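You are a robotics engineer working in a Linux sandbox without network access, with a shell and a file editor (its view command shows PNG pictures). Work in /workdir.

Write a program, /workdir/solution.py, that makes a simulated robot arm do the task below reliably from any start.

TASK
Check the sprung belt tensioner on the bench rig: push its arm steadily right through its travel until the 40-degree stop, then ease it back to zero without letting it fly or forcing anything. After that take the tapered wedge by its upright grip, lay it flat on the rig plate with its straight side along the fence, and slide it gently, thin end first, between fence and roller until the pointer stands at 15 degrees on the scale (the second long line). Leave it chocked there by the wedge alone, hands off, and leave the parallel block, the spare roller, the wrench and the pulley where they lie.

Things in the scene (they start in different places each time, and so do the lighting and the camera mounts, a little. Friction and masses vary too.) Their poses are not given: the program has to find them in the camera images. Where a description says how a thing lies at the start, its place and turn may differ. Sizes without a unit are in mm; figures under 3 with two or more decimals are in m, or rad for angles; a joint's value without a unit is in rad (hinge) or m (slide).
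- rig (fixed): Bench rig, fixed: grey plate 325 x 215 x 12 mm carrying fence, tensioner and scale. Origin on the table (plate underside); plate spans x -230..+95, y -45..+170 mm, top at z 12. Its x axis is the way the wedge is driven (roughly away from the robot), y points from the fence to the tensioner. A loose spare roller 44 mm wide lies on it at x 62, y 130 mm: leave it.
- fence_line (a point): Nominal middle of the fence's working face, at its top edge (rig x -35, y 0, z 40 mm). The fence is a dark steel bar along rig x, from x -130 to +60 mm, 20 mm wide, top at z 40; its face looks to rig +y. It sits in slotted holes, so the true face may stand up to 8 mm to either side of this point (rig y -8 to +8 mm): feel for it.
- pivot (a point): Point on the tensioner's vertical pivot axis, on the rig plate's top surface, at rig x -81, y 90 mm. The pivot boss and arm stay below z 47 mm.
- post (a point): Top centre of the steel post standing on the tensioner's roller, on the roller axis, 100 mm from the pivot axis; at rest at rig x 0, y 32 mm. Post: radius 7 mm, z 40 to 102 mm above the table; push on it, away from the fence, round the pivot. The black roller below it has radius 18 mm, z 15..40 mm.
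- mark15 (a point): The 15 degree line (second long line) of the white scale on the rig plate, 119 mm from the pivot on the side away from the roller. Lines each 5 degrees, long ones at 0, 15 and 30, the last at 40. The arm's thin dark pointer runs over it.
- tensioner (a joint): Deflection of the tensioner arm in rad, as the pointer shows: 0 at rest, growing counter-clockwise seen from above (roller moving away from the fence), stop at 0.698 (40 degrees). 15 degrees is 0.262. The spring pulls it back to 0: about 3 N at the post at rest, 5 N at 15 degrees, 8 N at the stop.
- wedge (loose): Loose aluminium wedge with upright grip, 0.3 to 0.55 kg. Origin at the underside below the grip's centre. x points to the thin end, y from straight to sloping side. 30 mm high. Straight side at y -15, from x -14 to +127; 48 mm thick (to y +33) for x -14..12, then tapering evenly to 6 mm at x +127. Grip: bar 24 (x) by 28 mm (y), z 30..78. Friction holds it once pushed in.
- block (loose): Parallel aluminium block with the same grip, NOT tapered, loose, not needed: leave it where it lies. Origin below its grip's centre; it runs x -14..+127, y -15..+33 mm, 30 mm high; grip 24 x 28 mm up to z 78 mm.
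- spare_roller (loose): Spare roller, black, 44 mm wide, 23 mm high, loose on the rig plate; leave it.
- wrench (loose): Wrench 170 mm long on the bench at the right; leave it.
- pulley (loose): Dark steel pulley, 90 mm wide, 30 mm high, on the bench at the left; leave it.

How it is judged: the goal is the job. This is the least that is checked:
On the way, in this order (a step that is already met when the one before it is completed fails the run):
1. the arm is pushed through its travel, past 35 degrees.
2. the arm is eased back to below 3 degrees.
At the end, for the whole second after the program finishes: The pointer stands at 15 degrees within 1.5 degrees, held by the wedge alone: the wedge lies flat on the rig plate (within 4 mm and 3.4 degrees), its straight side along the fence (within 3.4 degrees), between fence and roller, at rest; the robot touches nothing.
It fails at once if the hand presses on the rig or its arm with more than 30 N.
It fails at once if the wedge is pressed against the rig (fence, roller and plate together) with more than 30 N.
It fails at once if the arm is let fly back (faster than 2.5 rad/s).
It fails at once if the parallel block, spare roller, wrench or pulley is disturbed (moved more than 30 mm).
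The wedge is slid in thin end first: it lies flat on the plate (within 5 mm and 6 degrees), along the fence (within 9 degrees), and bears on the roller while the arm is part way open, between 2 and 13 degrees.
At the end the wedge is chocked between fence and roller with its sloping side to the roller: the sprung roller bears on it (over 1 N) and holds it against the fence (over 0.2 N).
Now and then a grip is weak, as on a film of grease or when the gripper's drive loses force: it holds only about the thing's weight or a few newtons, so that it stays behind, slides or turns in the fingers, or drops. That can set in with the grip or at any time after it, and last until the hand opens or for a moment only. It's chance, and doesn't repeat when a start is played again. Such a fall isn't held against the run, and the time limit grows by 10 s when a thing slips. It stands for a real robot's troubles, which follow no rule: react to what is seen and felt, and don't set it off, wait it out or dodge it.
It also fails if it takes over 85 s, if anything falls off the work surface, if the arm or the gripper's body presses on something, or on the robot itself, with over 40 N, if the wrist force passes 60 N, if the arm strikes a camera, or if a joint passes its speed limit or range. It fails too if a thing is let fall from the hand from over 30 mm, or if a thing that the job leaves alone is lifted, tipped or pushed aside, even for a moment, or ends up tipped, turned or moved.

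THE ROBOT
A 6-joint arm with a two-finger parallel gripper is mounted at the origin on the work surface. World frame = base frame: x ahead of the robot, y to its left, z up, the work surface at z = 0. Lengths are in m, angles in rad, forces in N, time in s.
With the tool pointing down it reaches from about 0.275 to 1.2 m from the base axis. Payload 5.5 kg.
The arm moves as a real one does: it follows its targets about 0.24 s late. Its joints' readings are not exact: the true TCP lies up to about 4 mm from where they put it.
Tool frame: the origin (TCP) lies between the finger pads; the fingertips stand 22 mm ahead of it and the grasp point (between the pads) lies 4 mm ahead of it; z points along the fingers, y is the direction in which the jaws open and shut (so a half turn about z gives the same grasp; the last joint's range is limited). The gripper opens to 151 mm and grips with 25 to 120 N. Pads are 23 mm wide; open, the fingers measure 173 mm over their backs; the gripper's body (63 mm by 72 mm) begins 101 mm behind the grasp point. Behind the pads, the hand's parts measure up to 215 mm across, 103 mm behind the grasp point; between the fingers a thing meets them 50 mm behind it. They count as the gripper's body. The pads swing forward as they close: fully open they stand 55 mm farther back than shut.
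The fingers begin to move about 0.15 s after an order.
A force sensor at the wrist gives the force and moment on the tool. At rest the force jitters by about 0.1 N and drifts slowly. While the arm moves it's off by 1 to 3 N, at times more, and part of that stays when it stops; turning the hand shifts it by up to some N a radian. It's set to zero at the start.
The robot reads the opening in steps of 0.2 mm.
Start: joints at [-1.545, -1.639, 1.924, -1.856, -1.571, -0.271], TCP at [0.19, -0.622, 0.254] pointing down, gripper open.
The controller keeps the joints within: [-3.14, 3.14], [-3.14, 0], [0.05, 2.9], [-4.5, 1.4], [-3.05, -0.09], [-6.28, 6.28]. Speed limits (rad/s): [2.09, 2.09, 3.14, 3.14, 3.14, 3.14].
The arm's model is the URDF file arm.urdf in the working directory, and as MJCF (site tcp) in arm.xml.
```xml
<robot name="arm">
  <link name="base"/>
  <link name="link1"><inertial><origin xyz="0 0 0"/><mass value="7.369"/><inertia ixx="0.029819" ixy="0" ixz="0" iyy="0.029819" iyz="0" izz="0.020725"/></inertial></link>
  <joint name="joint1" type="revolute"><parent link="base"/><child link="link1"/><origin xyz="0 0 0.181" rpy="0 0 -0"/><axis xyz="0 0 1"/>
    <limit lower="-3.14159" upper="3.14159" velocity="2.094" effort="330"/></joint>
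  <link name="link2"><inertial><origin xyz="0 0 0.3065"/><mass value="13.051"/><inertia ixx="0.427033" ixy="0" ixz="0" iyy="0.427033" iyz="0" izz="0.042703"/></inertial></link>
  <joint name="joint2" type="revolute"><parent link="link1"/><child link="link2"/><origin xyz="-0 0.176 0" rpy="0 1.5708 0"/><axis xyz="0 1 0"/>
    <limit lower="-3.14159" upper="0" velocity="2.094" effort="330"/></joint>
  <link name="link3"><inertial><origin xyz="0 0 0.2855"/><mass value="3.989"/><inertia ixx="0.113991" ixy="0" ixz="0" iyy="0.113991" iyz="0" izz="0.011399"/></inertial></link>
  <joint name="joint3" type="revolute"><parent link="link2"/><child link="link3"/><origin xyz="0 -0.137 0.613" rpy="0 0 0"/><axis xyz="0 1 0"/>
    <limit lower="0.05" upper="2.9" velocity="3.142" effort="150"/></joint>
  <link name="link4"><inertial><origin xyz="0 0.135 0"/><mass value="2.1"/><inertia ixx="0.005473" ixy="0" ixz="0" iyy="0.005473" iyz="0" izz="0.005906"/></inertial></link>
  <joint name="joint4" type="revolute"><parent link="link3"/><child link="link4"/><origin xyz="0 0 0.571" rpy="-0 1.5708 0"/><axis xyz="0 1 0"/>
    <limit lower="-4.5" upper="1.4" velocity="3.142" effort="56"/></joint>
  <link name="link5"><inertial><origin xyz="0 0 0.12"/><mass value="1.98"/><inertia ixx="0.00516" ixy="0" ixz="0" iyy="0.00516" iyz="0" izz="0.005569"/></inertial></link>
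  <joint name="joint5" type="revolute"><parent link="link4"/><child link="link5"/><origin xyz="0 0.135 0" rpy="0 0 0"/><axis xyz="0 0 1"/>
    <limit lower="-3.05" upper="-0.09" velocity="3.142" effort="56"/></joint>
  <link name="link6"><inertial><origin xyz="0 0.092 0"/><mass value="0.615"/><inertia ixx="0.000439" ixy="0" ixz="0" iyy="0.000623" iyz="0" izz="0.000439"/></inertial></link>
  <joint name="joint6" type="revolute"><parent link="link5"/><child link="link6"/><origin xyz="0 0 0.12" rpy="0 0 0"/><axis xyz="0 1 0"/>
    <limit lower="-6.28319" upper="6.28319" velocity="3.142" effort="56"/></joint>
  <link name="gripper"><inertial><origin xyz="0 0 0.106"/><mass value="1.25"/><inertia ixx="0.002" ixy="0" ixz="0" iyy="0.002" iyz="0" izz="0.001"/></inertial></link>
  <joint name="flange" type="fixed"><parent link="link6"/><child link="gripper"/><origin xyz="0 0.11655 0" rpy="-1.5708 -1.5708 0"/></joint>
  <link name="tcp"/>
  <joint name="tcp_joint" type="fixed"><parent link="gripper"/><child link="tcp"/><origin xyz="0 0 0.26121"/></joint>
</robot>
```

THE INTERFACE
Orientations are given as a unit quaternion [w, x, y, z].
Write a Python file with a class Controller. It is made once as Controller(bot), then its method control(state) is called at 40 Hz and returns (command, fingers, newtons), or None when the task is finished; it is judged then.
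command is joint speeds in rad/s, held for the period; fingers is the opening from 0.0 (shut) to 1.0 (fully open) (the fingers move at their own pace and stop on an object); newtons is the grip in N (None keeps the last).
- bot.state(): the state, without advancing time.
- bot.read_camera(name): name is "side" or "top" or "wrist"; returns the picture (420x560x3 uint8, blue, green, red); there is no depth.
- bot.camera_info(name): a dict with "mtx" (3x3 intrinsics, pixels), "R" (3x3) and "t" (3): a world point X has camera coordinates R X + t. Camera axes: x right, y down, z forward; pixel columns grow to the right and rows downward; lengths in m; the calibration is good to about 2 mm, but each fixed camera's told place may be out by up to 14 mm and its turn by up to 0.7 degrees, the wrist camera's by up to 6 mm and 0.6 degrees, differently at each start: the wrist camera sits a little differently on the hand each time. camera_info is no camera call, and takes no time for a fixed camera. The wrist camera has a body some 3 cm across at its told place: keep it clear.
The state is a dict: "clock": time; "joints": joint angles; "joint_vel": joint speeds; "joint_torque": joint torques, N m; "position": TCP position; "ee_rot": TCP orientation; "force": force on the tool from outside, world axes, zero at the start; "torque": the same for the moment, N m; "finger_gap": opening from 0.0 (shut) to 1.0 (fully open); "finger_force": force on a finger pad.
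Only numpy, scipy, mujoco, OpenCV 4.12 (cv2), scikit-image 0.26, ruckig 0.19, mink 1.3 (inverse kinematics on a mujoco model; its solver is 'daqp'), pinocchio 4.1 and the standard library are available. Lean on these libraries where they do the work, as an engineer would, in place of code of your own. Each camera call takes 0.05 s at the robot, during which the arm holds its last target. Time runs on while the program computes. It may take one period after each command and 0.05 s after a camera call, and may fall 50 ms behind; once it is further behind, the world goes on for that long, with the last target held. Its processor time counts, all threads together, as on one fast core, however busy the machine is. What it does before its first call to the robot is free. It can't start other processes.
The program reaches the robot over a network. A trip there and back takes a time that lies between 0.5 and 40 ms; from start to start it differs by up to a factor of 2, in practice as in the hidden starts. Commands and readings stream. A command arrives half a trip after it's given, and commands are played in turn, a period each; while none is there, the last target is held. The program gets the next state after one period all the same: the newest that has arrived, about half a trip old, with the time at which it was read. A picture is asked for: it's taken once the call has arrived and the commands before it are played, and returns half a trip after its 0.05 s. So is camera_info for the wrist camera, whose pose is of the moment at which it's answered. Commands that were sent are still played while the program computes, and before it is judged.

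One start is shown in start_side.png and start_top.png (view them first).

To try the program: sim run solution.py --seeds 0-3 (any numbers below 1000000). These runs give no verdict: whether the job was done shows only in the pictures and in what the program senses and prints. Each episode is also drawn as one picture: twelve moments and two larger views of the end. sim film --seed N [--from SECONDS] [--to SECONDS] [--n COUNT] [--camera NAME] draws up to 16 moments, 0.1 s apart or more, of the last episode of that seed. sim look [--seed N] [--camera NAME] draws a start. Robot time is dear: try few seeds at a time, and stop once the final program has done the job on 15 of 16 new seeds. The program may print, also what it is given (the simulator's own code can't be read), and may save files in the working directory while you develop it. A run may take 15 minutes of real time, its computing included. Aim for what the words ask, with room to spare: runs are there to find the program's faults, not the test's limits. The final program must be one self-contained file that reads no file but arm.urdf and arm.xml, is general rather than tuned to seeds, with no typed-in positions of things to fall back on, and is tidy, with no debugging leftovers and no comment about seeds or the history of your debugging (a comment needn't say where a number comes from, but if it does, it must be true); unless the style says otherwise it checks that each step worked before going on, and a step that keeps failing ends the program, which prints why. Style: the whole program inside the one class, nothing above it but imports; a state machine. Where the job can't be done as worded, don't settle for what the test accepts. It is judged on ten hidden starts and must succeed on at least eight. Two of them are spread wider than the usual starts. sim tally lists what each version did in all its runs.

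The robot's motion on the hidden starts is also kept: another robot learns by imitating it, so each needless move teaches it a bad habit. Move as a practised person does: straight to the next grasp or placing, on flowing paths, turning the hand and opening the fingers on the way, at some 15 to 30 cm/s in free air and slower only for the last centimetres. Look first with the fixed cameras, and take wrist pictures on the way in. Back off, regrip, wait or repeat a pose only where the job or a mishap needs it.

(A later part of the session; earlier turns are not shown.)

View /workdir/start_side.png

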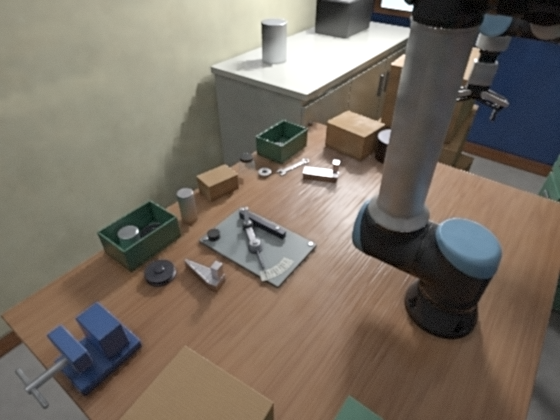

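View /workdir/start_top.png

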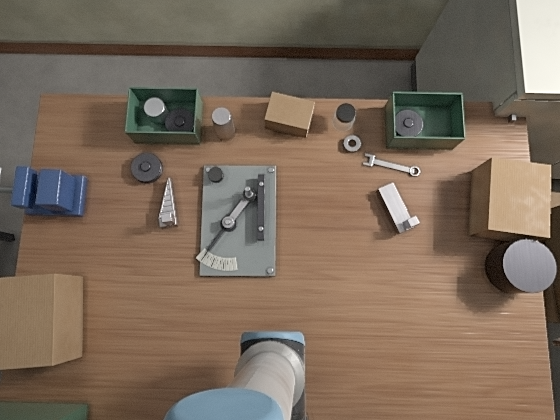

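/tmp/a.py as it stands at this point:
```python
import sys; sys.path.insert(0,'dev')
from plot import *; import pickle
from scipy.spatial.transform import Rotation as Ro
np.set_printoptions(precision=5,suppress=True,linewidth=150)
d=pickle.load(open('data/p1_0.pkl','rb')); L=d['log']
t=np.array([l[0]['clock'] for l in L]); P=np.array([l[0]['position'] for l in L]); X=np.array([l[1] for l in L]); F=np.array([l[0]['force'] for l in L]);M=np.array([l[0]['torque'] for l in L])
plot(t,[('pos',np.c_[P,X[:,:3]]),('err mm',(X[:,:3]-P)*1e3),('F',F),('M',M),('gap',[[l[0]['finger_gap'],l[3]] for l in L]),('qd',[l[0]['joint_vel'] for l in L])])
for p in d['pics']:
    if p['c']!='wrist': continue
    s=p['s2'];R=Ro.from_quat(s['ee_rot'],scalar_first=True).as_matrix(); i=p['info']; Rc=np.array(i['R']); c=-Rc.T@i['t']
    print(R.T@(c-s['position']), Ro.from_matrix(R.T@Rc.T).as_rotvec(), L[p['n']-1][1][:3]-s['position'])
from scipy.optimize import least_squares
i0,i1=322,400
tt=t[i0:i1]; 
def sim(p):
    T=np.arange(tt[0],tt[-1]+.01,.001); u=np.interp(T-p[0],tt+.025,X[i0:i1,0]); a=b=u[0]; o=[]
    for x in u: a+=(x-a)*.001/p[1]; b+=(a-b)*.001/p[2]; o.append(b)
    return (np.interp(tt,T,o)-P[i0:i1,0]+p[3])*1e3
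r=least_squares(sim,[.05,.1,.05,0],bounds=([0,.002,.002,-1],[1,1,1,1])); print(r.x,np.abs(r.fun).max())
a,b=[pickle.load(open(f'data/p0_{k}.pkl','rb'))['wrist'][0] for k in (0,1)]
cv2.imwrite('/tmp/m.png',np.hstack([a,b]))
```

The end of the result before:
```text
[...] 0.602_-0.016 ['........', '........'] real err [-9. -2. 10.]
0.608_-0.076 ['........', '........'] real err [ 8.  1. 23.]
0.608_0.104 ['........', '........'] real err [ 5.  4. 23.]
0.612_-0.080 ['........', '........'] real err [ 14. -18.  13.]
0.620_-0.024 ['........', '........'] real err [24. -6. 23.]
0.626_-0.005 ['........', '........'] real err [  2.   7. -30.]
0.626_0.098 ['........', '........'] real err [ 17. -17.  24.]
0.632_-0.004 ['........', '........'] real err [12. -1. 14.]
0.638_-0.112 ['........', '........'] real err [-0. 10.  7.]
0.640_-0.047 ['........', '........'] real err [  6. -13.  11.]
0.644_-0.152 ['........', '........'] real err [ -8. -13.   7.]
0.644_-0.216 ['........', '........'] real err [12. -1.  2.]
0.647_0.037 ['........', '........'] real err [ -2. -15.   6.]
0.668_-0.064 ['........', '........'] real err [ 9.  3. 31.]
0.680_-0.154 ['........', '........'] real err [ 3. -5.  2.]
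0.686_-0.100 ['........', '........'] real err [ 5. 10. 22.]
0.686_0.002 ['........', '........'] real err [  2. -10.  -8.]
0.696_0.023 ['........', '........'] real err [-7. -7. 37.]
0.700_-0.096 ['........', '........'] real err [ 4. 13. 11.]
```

```bash
cd /workdir; awk 'length>120' solution.py | wc -l; sim run solution.py --seeds 1000-1007 | tee /tmp/r1.txt
```

```text
0
seed 1000: ran (25.76 s, 0.15 s of it while the program computed)
  peaks (forces smoothed over 0.04 s; joint_speed as a share of its limit): {'wrist_N': 12.35, 'joint_speed': 0.3}
  printed:
    Done: the wedge holds the pointer at 14.8 degrees.
seed 1001: ran (26.88 s, 0.12 s of it while the program computed)
  peaks (forces smoothed over 0.04 s; joint_speed as a share of its limit): {'wrist_N': 14.87, 'joint_speed': 0.25}
  printed:
    Done: the wedge holds the pointer at 14.6 degrees.
seed 1002: ran (25.34 s, 0.1 s of it while the program computed)
  peaks (forces smoothed over 0.04 s; joint_speed as a share of its limit): {'wrist_N': 14.52, 'joint_speed': 0.28}
  printed:
    Done: the wedge holds the pointer at 14.7 degrees.
seed 1003: ran (25.79 s, 0.08 s of it while the program computed)
  peaks (forces smoothed over 0.04 s; joint_speed as a share of its limit): {'wrist_N': 14.21, 'joint_speed': 0.28}
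  printed:
    Done: the wedge holds the pointer at 14.7 degrees.
seed 1004: ran (23.98 s, 0.2 s of it while the program computed)
  peaks (forces smoothed over 0.04 s; joint_speed as a share of its limit): {'wrist_N': 14.69, 'joint_speed': 0.43}
  printed:
    Done: the wedge holds the pointer at 14.7 degrees.
seed 1005: ran (25.56 s, 0.2 s of it while the program computed)
  peaks (forces smoothed over 0.04 s; joint_speed as a share of its limit): {'wrist_N': 13.72, 'joint_speed': 0.31}
  printed:
    Done: the wedge holds the pointer at 14.8 degrees.
seed 1006: ran (25.72 s, 0.28 s of it while the program computed)
  peaks (forces smoothed over 0.04 s; joint_speed as a share of its limit): {'wrist_N': 12.06, 'joint_speed': 0.42}
  printed:
    Done: the wedge holds the pointer at 14.9 degrees.
seed 1007: ran (25.31 s, 0.23 s of it while the program computed)
  peaks (forces smoothed over 0.04 s; joint_speed as a share of its limit): {'wrist_N': 11.93, 'joint_speed': 0.51}
  printed:
    Done: the wedge holds the pointer at 14.6 degrees.
seed 1000 drawn, picture: /workdir/pics/film_38_1000.png
seed 1001 drawn, picture: /workdir/pics/film_38_1001.png
seed 1002 drawn, picture: /workdir/pics/film_38_1002.png
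seed 1003 drawn, picture: /workdir/pics/film_38_1003.png
seed 1004 drawn, picture: /workdir/pics/film_38_1004.png
seed 1005 drawn, picture: /workdir/pics/film_38_1005.png
seed 1006 drawn, picture: /workdir/pics/film_38_1006.png
seed 1007 drawn, picture: /workdir/pics/film_38_1007.png
8 run
```

```bash
cd /workdir; sim run solution.py --seeds 1008-1015 | tee /tmp/r2.txt | grep -v drawn; python3 - <<'E'
import cv2,glob,numpy as np
ims=[]
for s in range(1000,1016):
    a=cv2.imread(glob.glob(f'pics/film_*_{s}.png')[0])[675:675+290,:500].copy(); cv2.putText(a,str(s),(420,20),0,.6,(0,255,255),2); ims.append(a)
cv2.imwrite('/tmp/m.png',np.vstack([np.hstack(ims[i:i+4]) for i in range(0,16,4)]))
E
sim tally
```

View /tmp/m.png

View /workdir/pics/film_38_1004.png

```text
seed 1008: ran (26.42 s, 0.13 s of it while the program computed)
  peaks (forces smoothed over 0.04 s; joint_speed as a share of its limit): {'wrist_N': 14.32, 'joint_speed': 0.34}
  printed:
    Done: the wedge holds the pointer at 14.5 degrees.
seed 1009: ran (26.33 s, 0.25 s of it while the program computed)
  peaks (forces smoothed over 0.04 s; joint_speed as a share of its limit): {'wrist_N': 14.95, 'joint_speed': 0.27}
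  printed:
    Done: the wedge holds the pointer at 14.8 degrees.
seed 1010: ran (26.47 s, 0.08 s of it while the program computed)
  peaks (forces smoothed over 0.04 s; joint_speed as a share of its limit): {'wrist_N': 14.06, 'joint_speed': 0.29}
  printed:
    Done: the wedge holds the pointer at 14.8 degrees.
seed 1011: ran (23.77 s, 0.26 s of it while the program computed)
  peaks (forces smoothed over 0.04 s; joint_speed as a share of its limit): {'wrist_N': 12.72, 'joint_speed': 0.43}
  printed:
    Done: the wedge holds the pointer at 14.8 degrees.
seed 1012: ran (25.81 s, 0.07 s of it while the program computed)
  peaks (forces smoothed over 0.04 s; joint_speed as a share of its limit): {'wrist_N': 14.3, 'joint_speed': 0.25}
  printed:
    Done: the wedge holds the pointer at 14.8 degrees.
seed 1013: ran (26.35 s, 0.18 s of it while the program computed)
  peaks (forces smoothed over 0.04 s; joint_speed as a share of its limit): {'wrist_N': 12.05, 'joint_speed': 0.26}
  printed:
    Done: the wedge holds the pointer at 14.8 degrees.
seed 1014: ran (25.05 s, 0.18 s of it while the program computed)
  peaks (forces smoothed over 0.04 s; joint_speed as a share of its limit): {'wrist_N': 15.28, 'joint_speed': 0.3}
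  printed:
    Done: the wedge holds the pointer at 14.7 degrees.
seed 1015: ran (24.58 s, 0.19 s of it while the program computed)
  peaks (forces smoothed over 0.04 s; joint_speed as a share of its limit): {'wrist_N': 13.04, 'joint_speed': 0.29}
  printed:
    Done: the wedge holds the pointer at 14.8 degrees.
8 run
version 1, dev/probe0.py: 2 runs, on seeds 0-1; peak wrist force 0 N, highest fall 0 mm, largest shift of a thing to be left alone 0 mm
version 2, dev/probe1.py: 1 runs, on seeds 0; peak wrist force 1 N, highest fall 0 mm, largest shift of a thing to be left alone 0 mm
version 3, dev/logged.py: 1 runs, on seeds 0; peak wrist force 13 N, highest fall 0 mm, largest shift of a thing to be left alone 0 mm
version 4, dev/logged.py: 4 runs, on seeds 1-4; peak wrist force 14 N, highest fall 0 mm, largest shift of a thing to be left alone 0 mm
version 5, dev/logged.py: 8 runs, on seeds 5-12; peak wrist force 14 N, highest fall 0 mm, largest shift of a thing to be left alone 0 mm
version 6, dev/logged.py: 8 runs, on seeds 13-20; peak wrist force 63 N, highest fall 41 mm, largest shift of a thing to be left alone 0 mm
version 7, dev/logged.py: 6 runs, on seeds 21-26; peak wrist force 14 N, highest fall 40 mm, largest shift of a thing to be left alone 0 mm
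version 8, solution.py as it stands: 16 runs, on seeds 1000-1015; peak wrist force 15 N, highest fall 0 mm, largest shift of a thing to be left alone 0 mm
```

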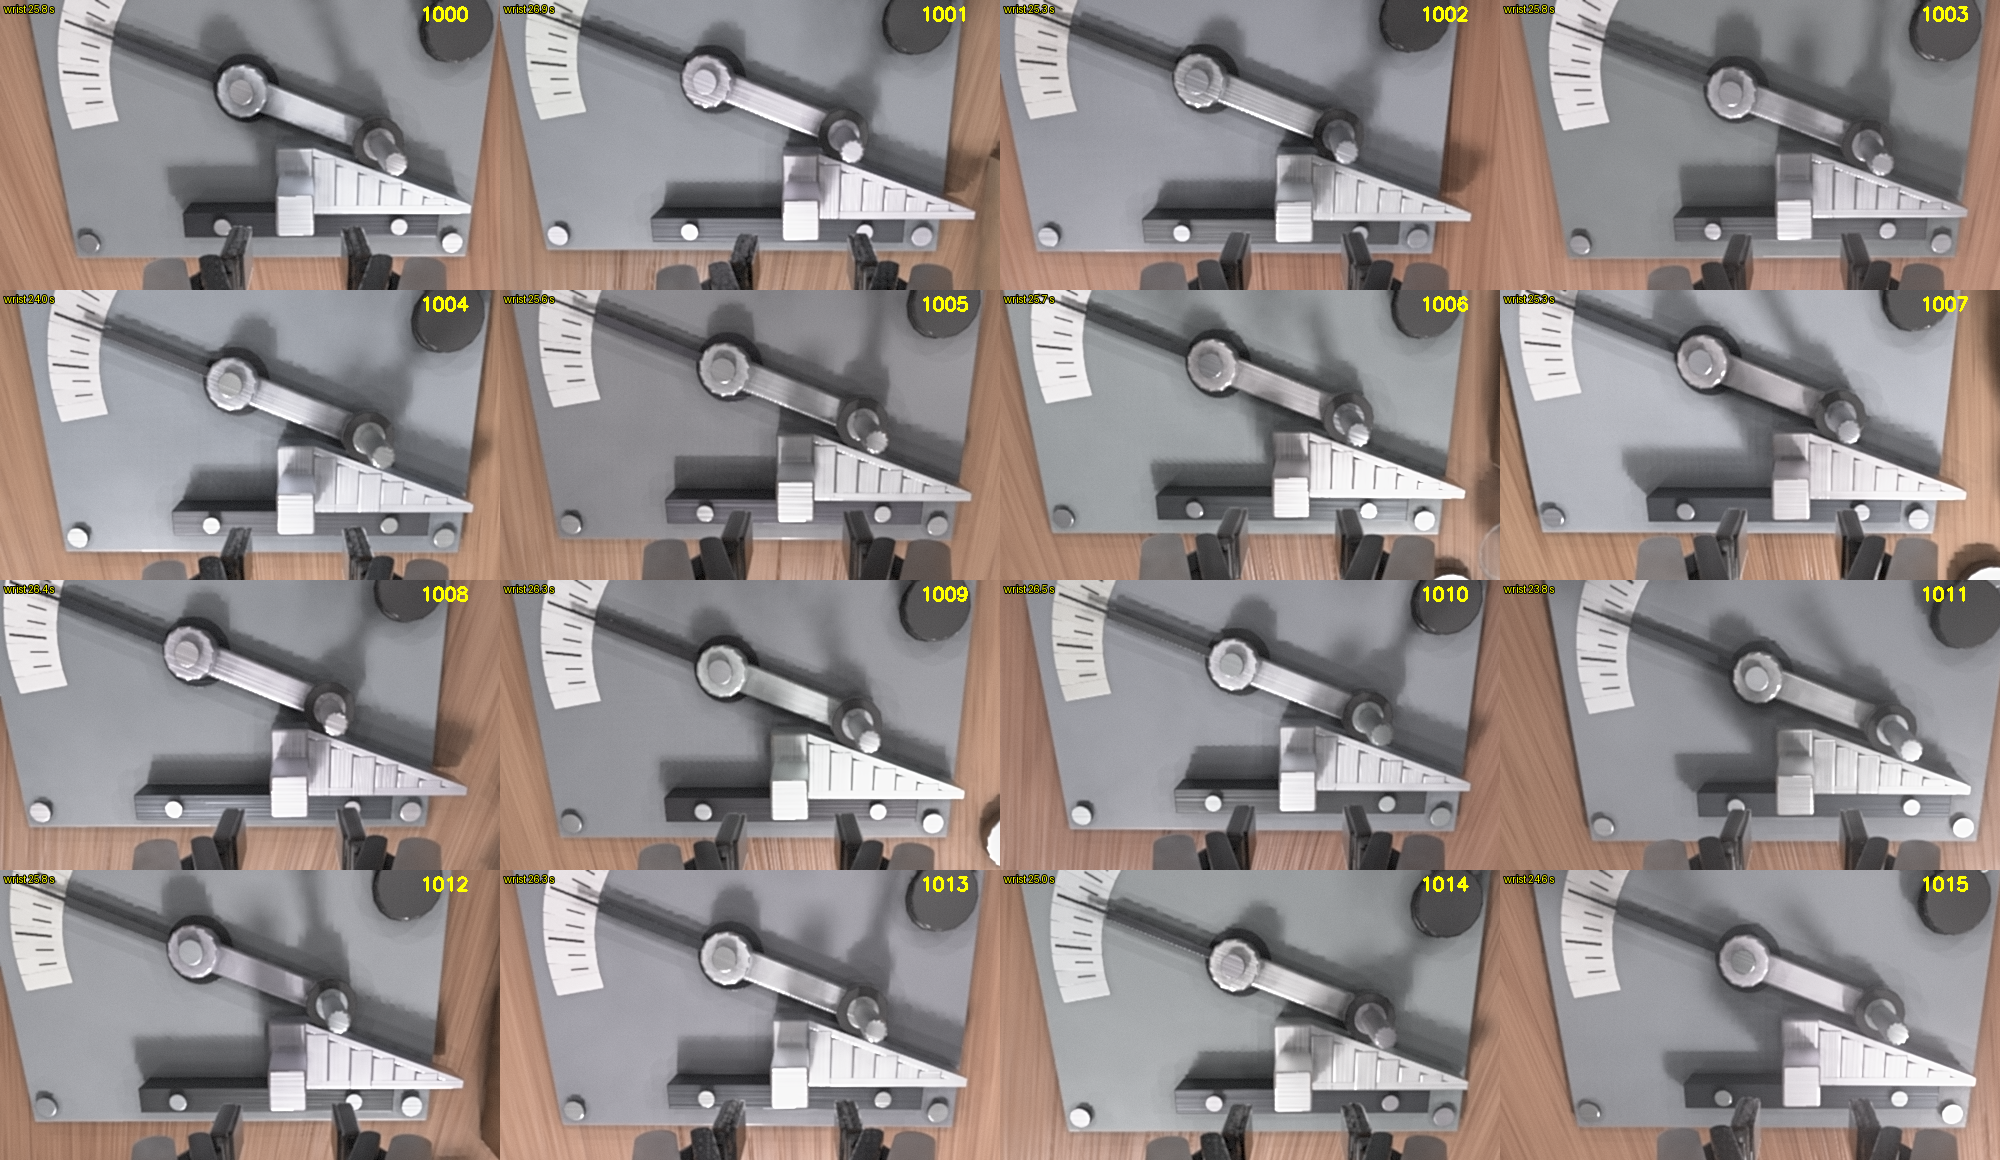

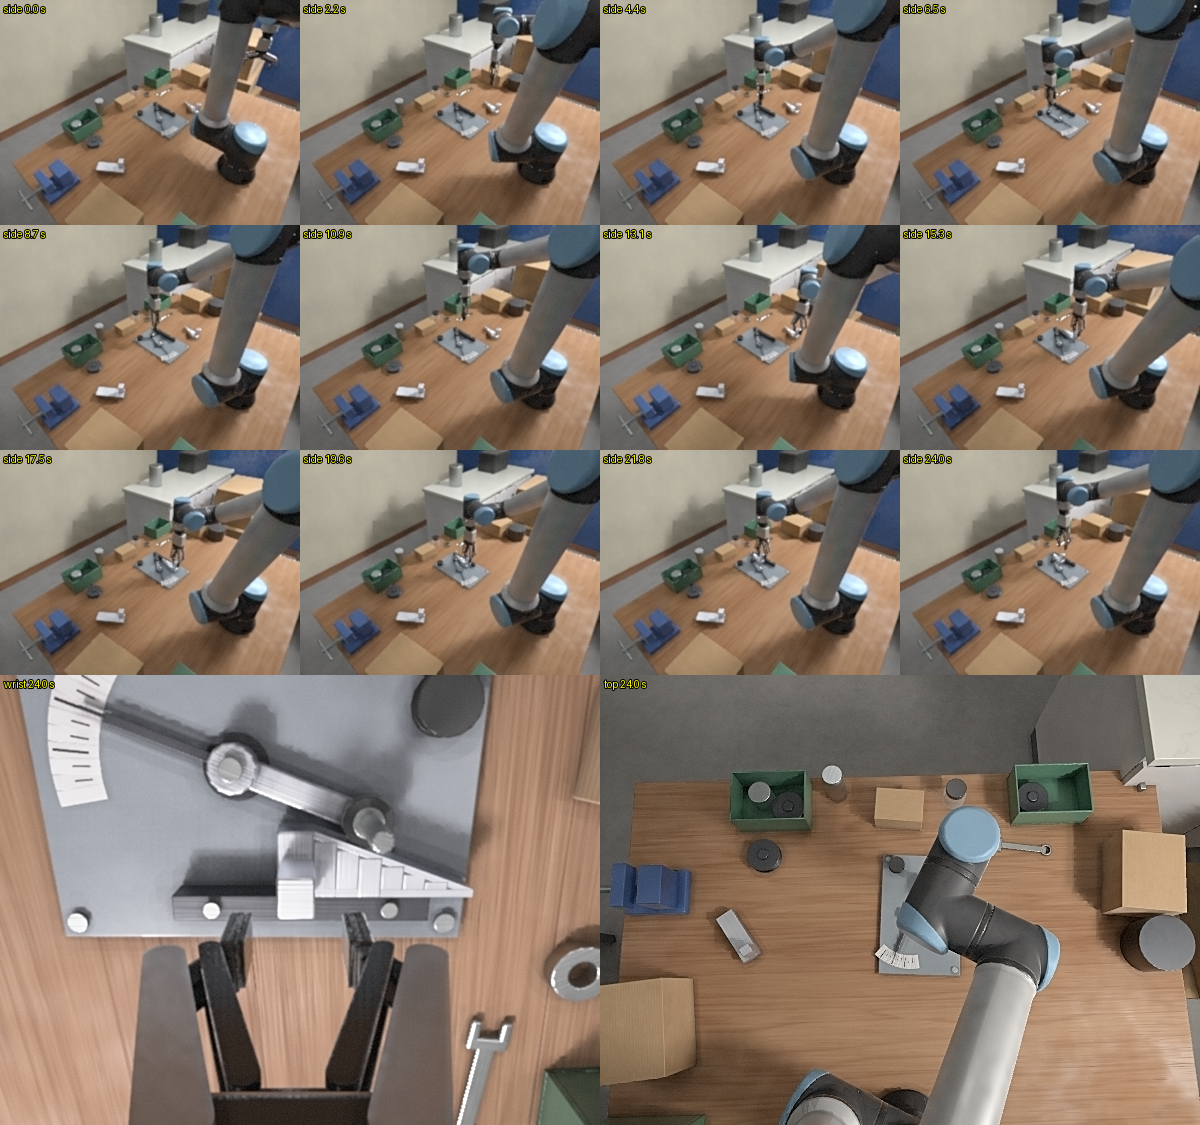

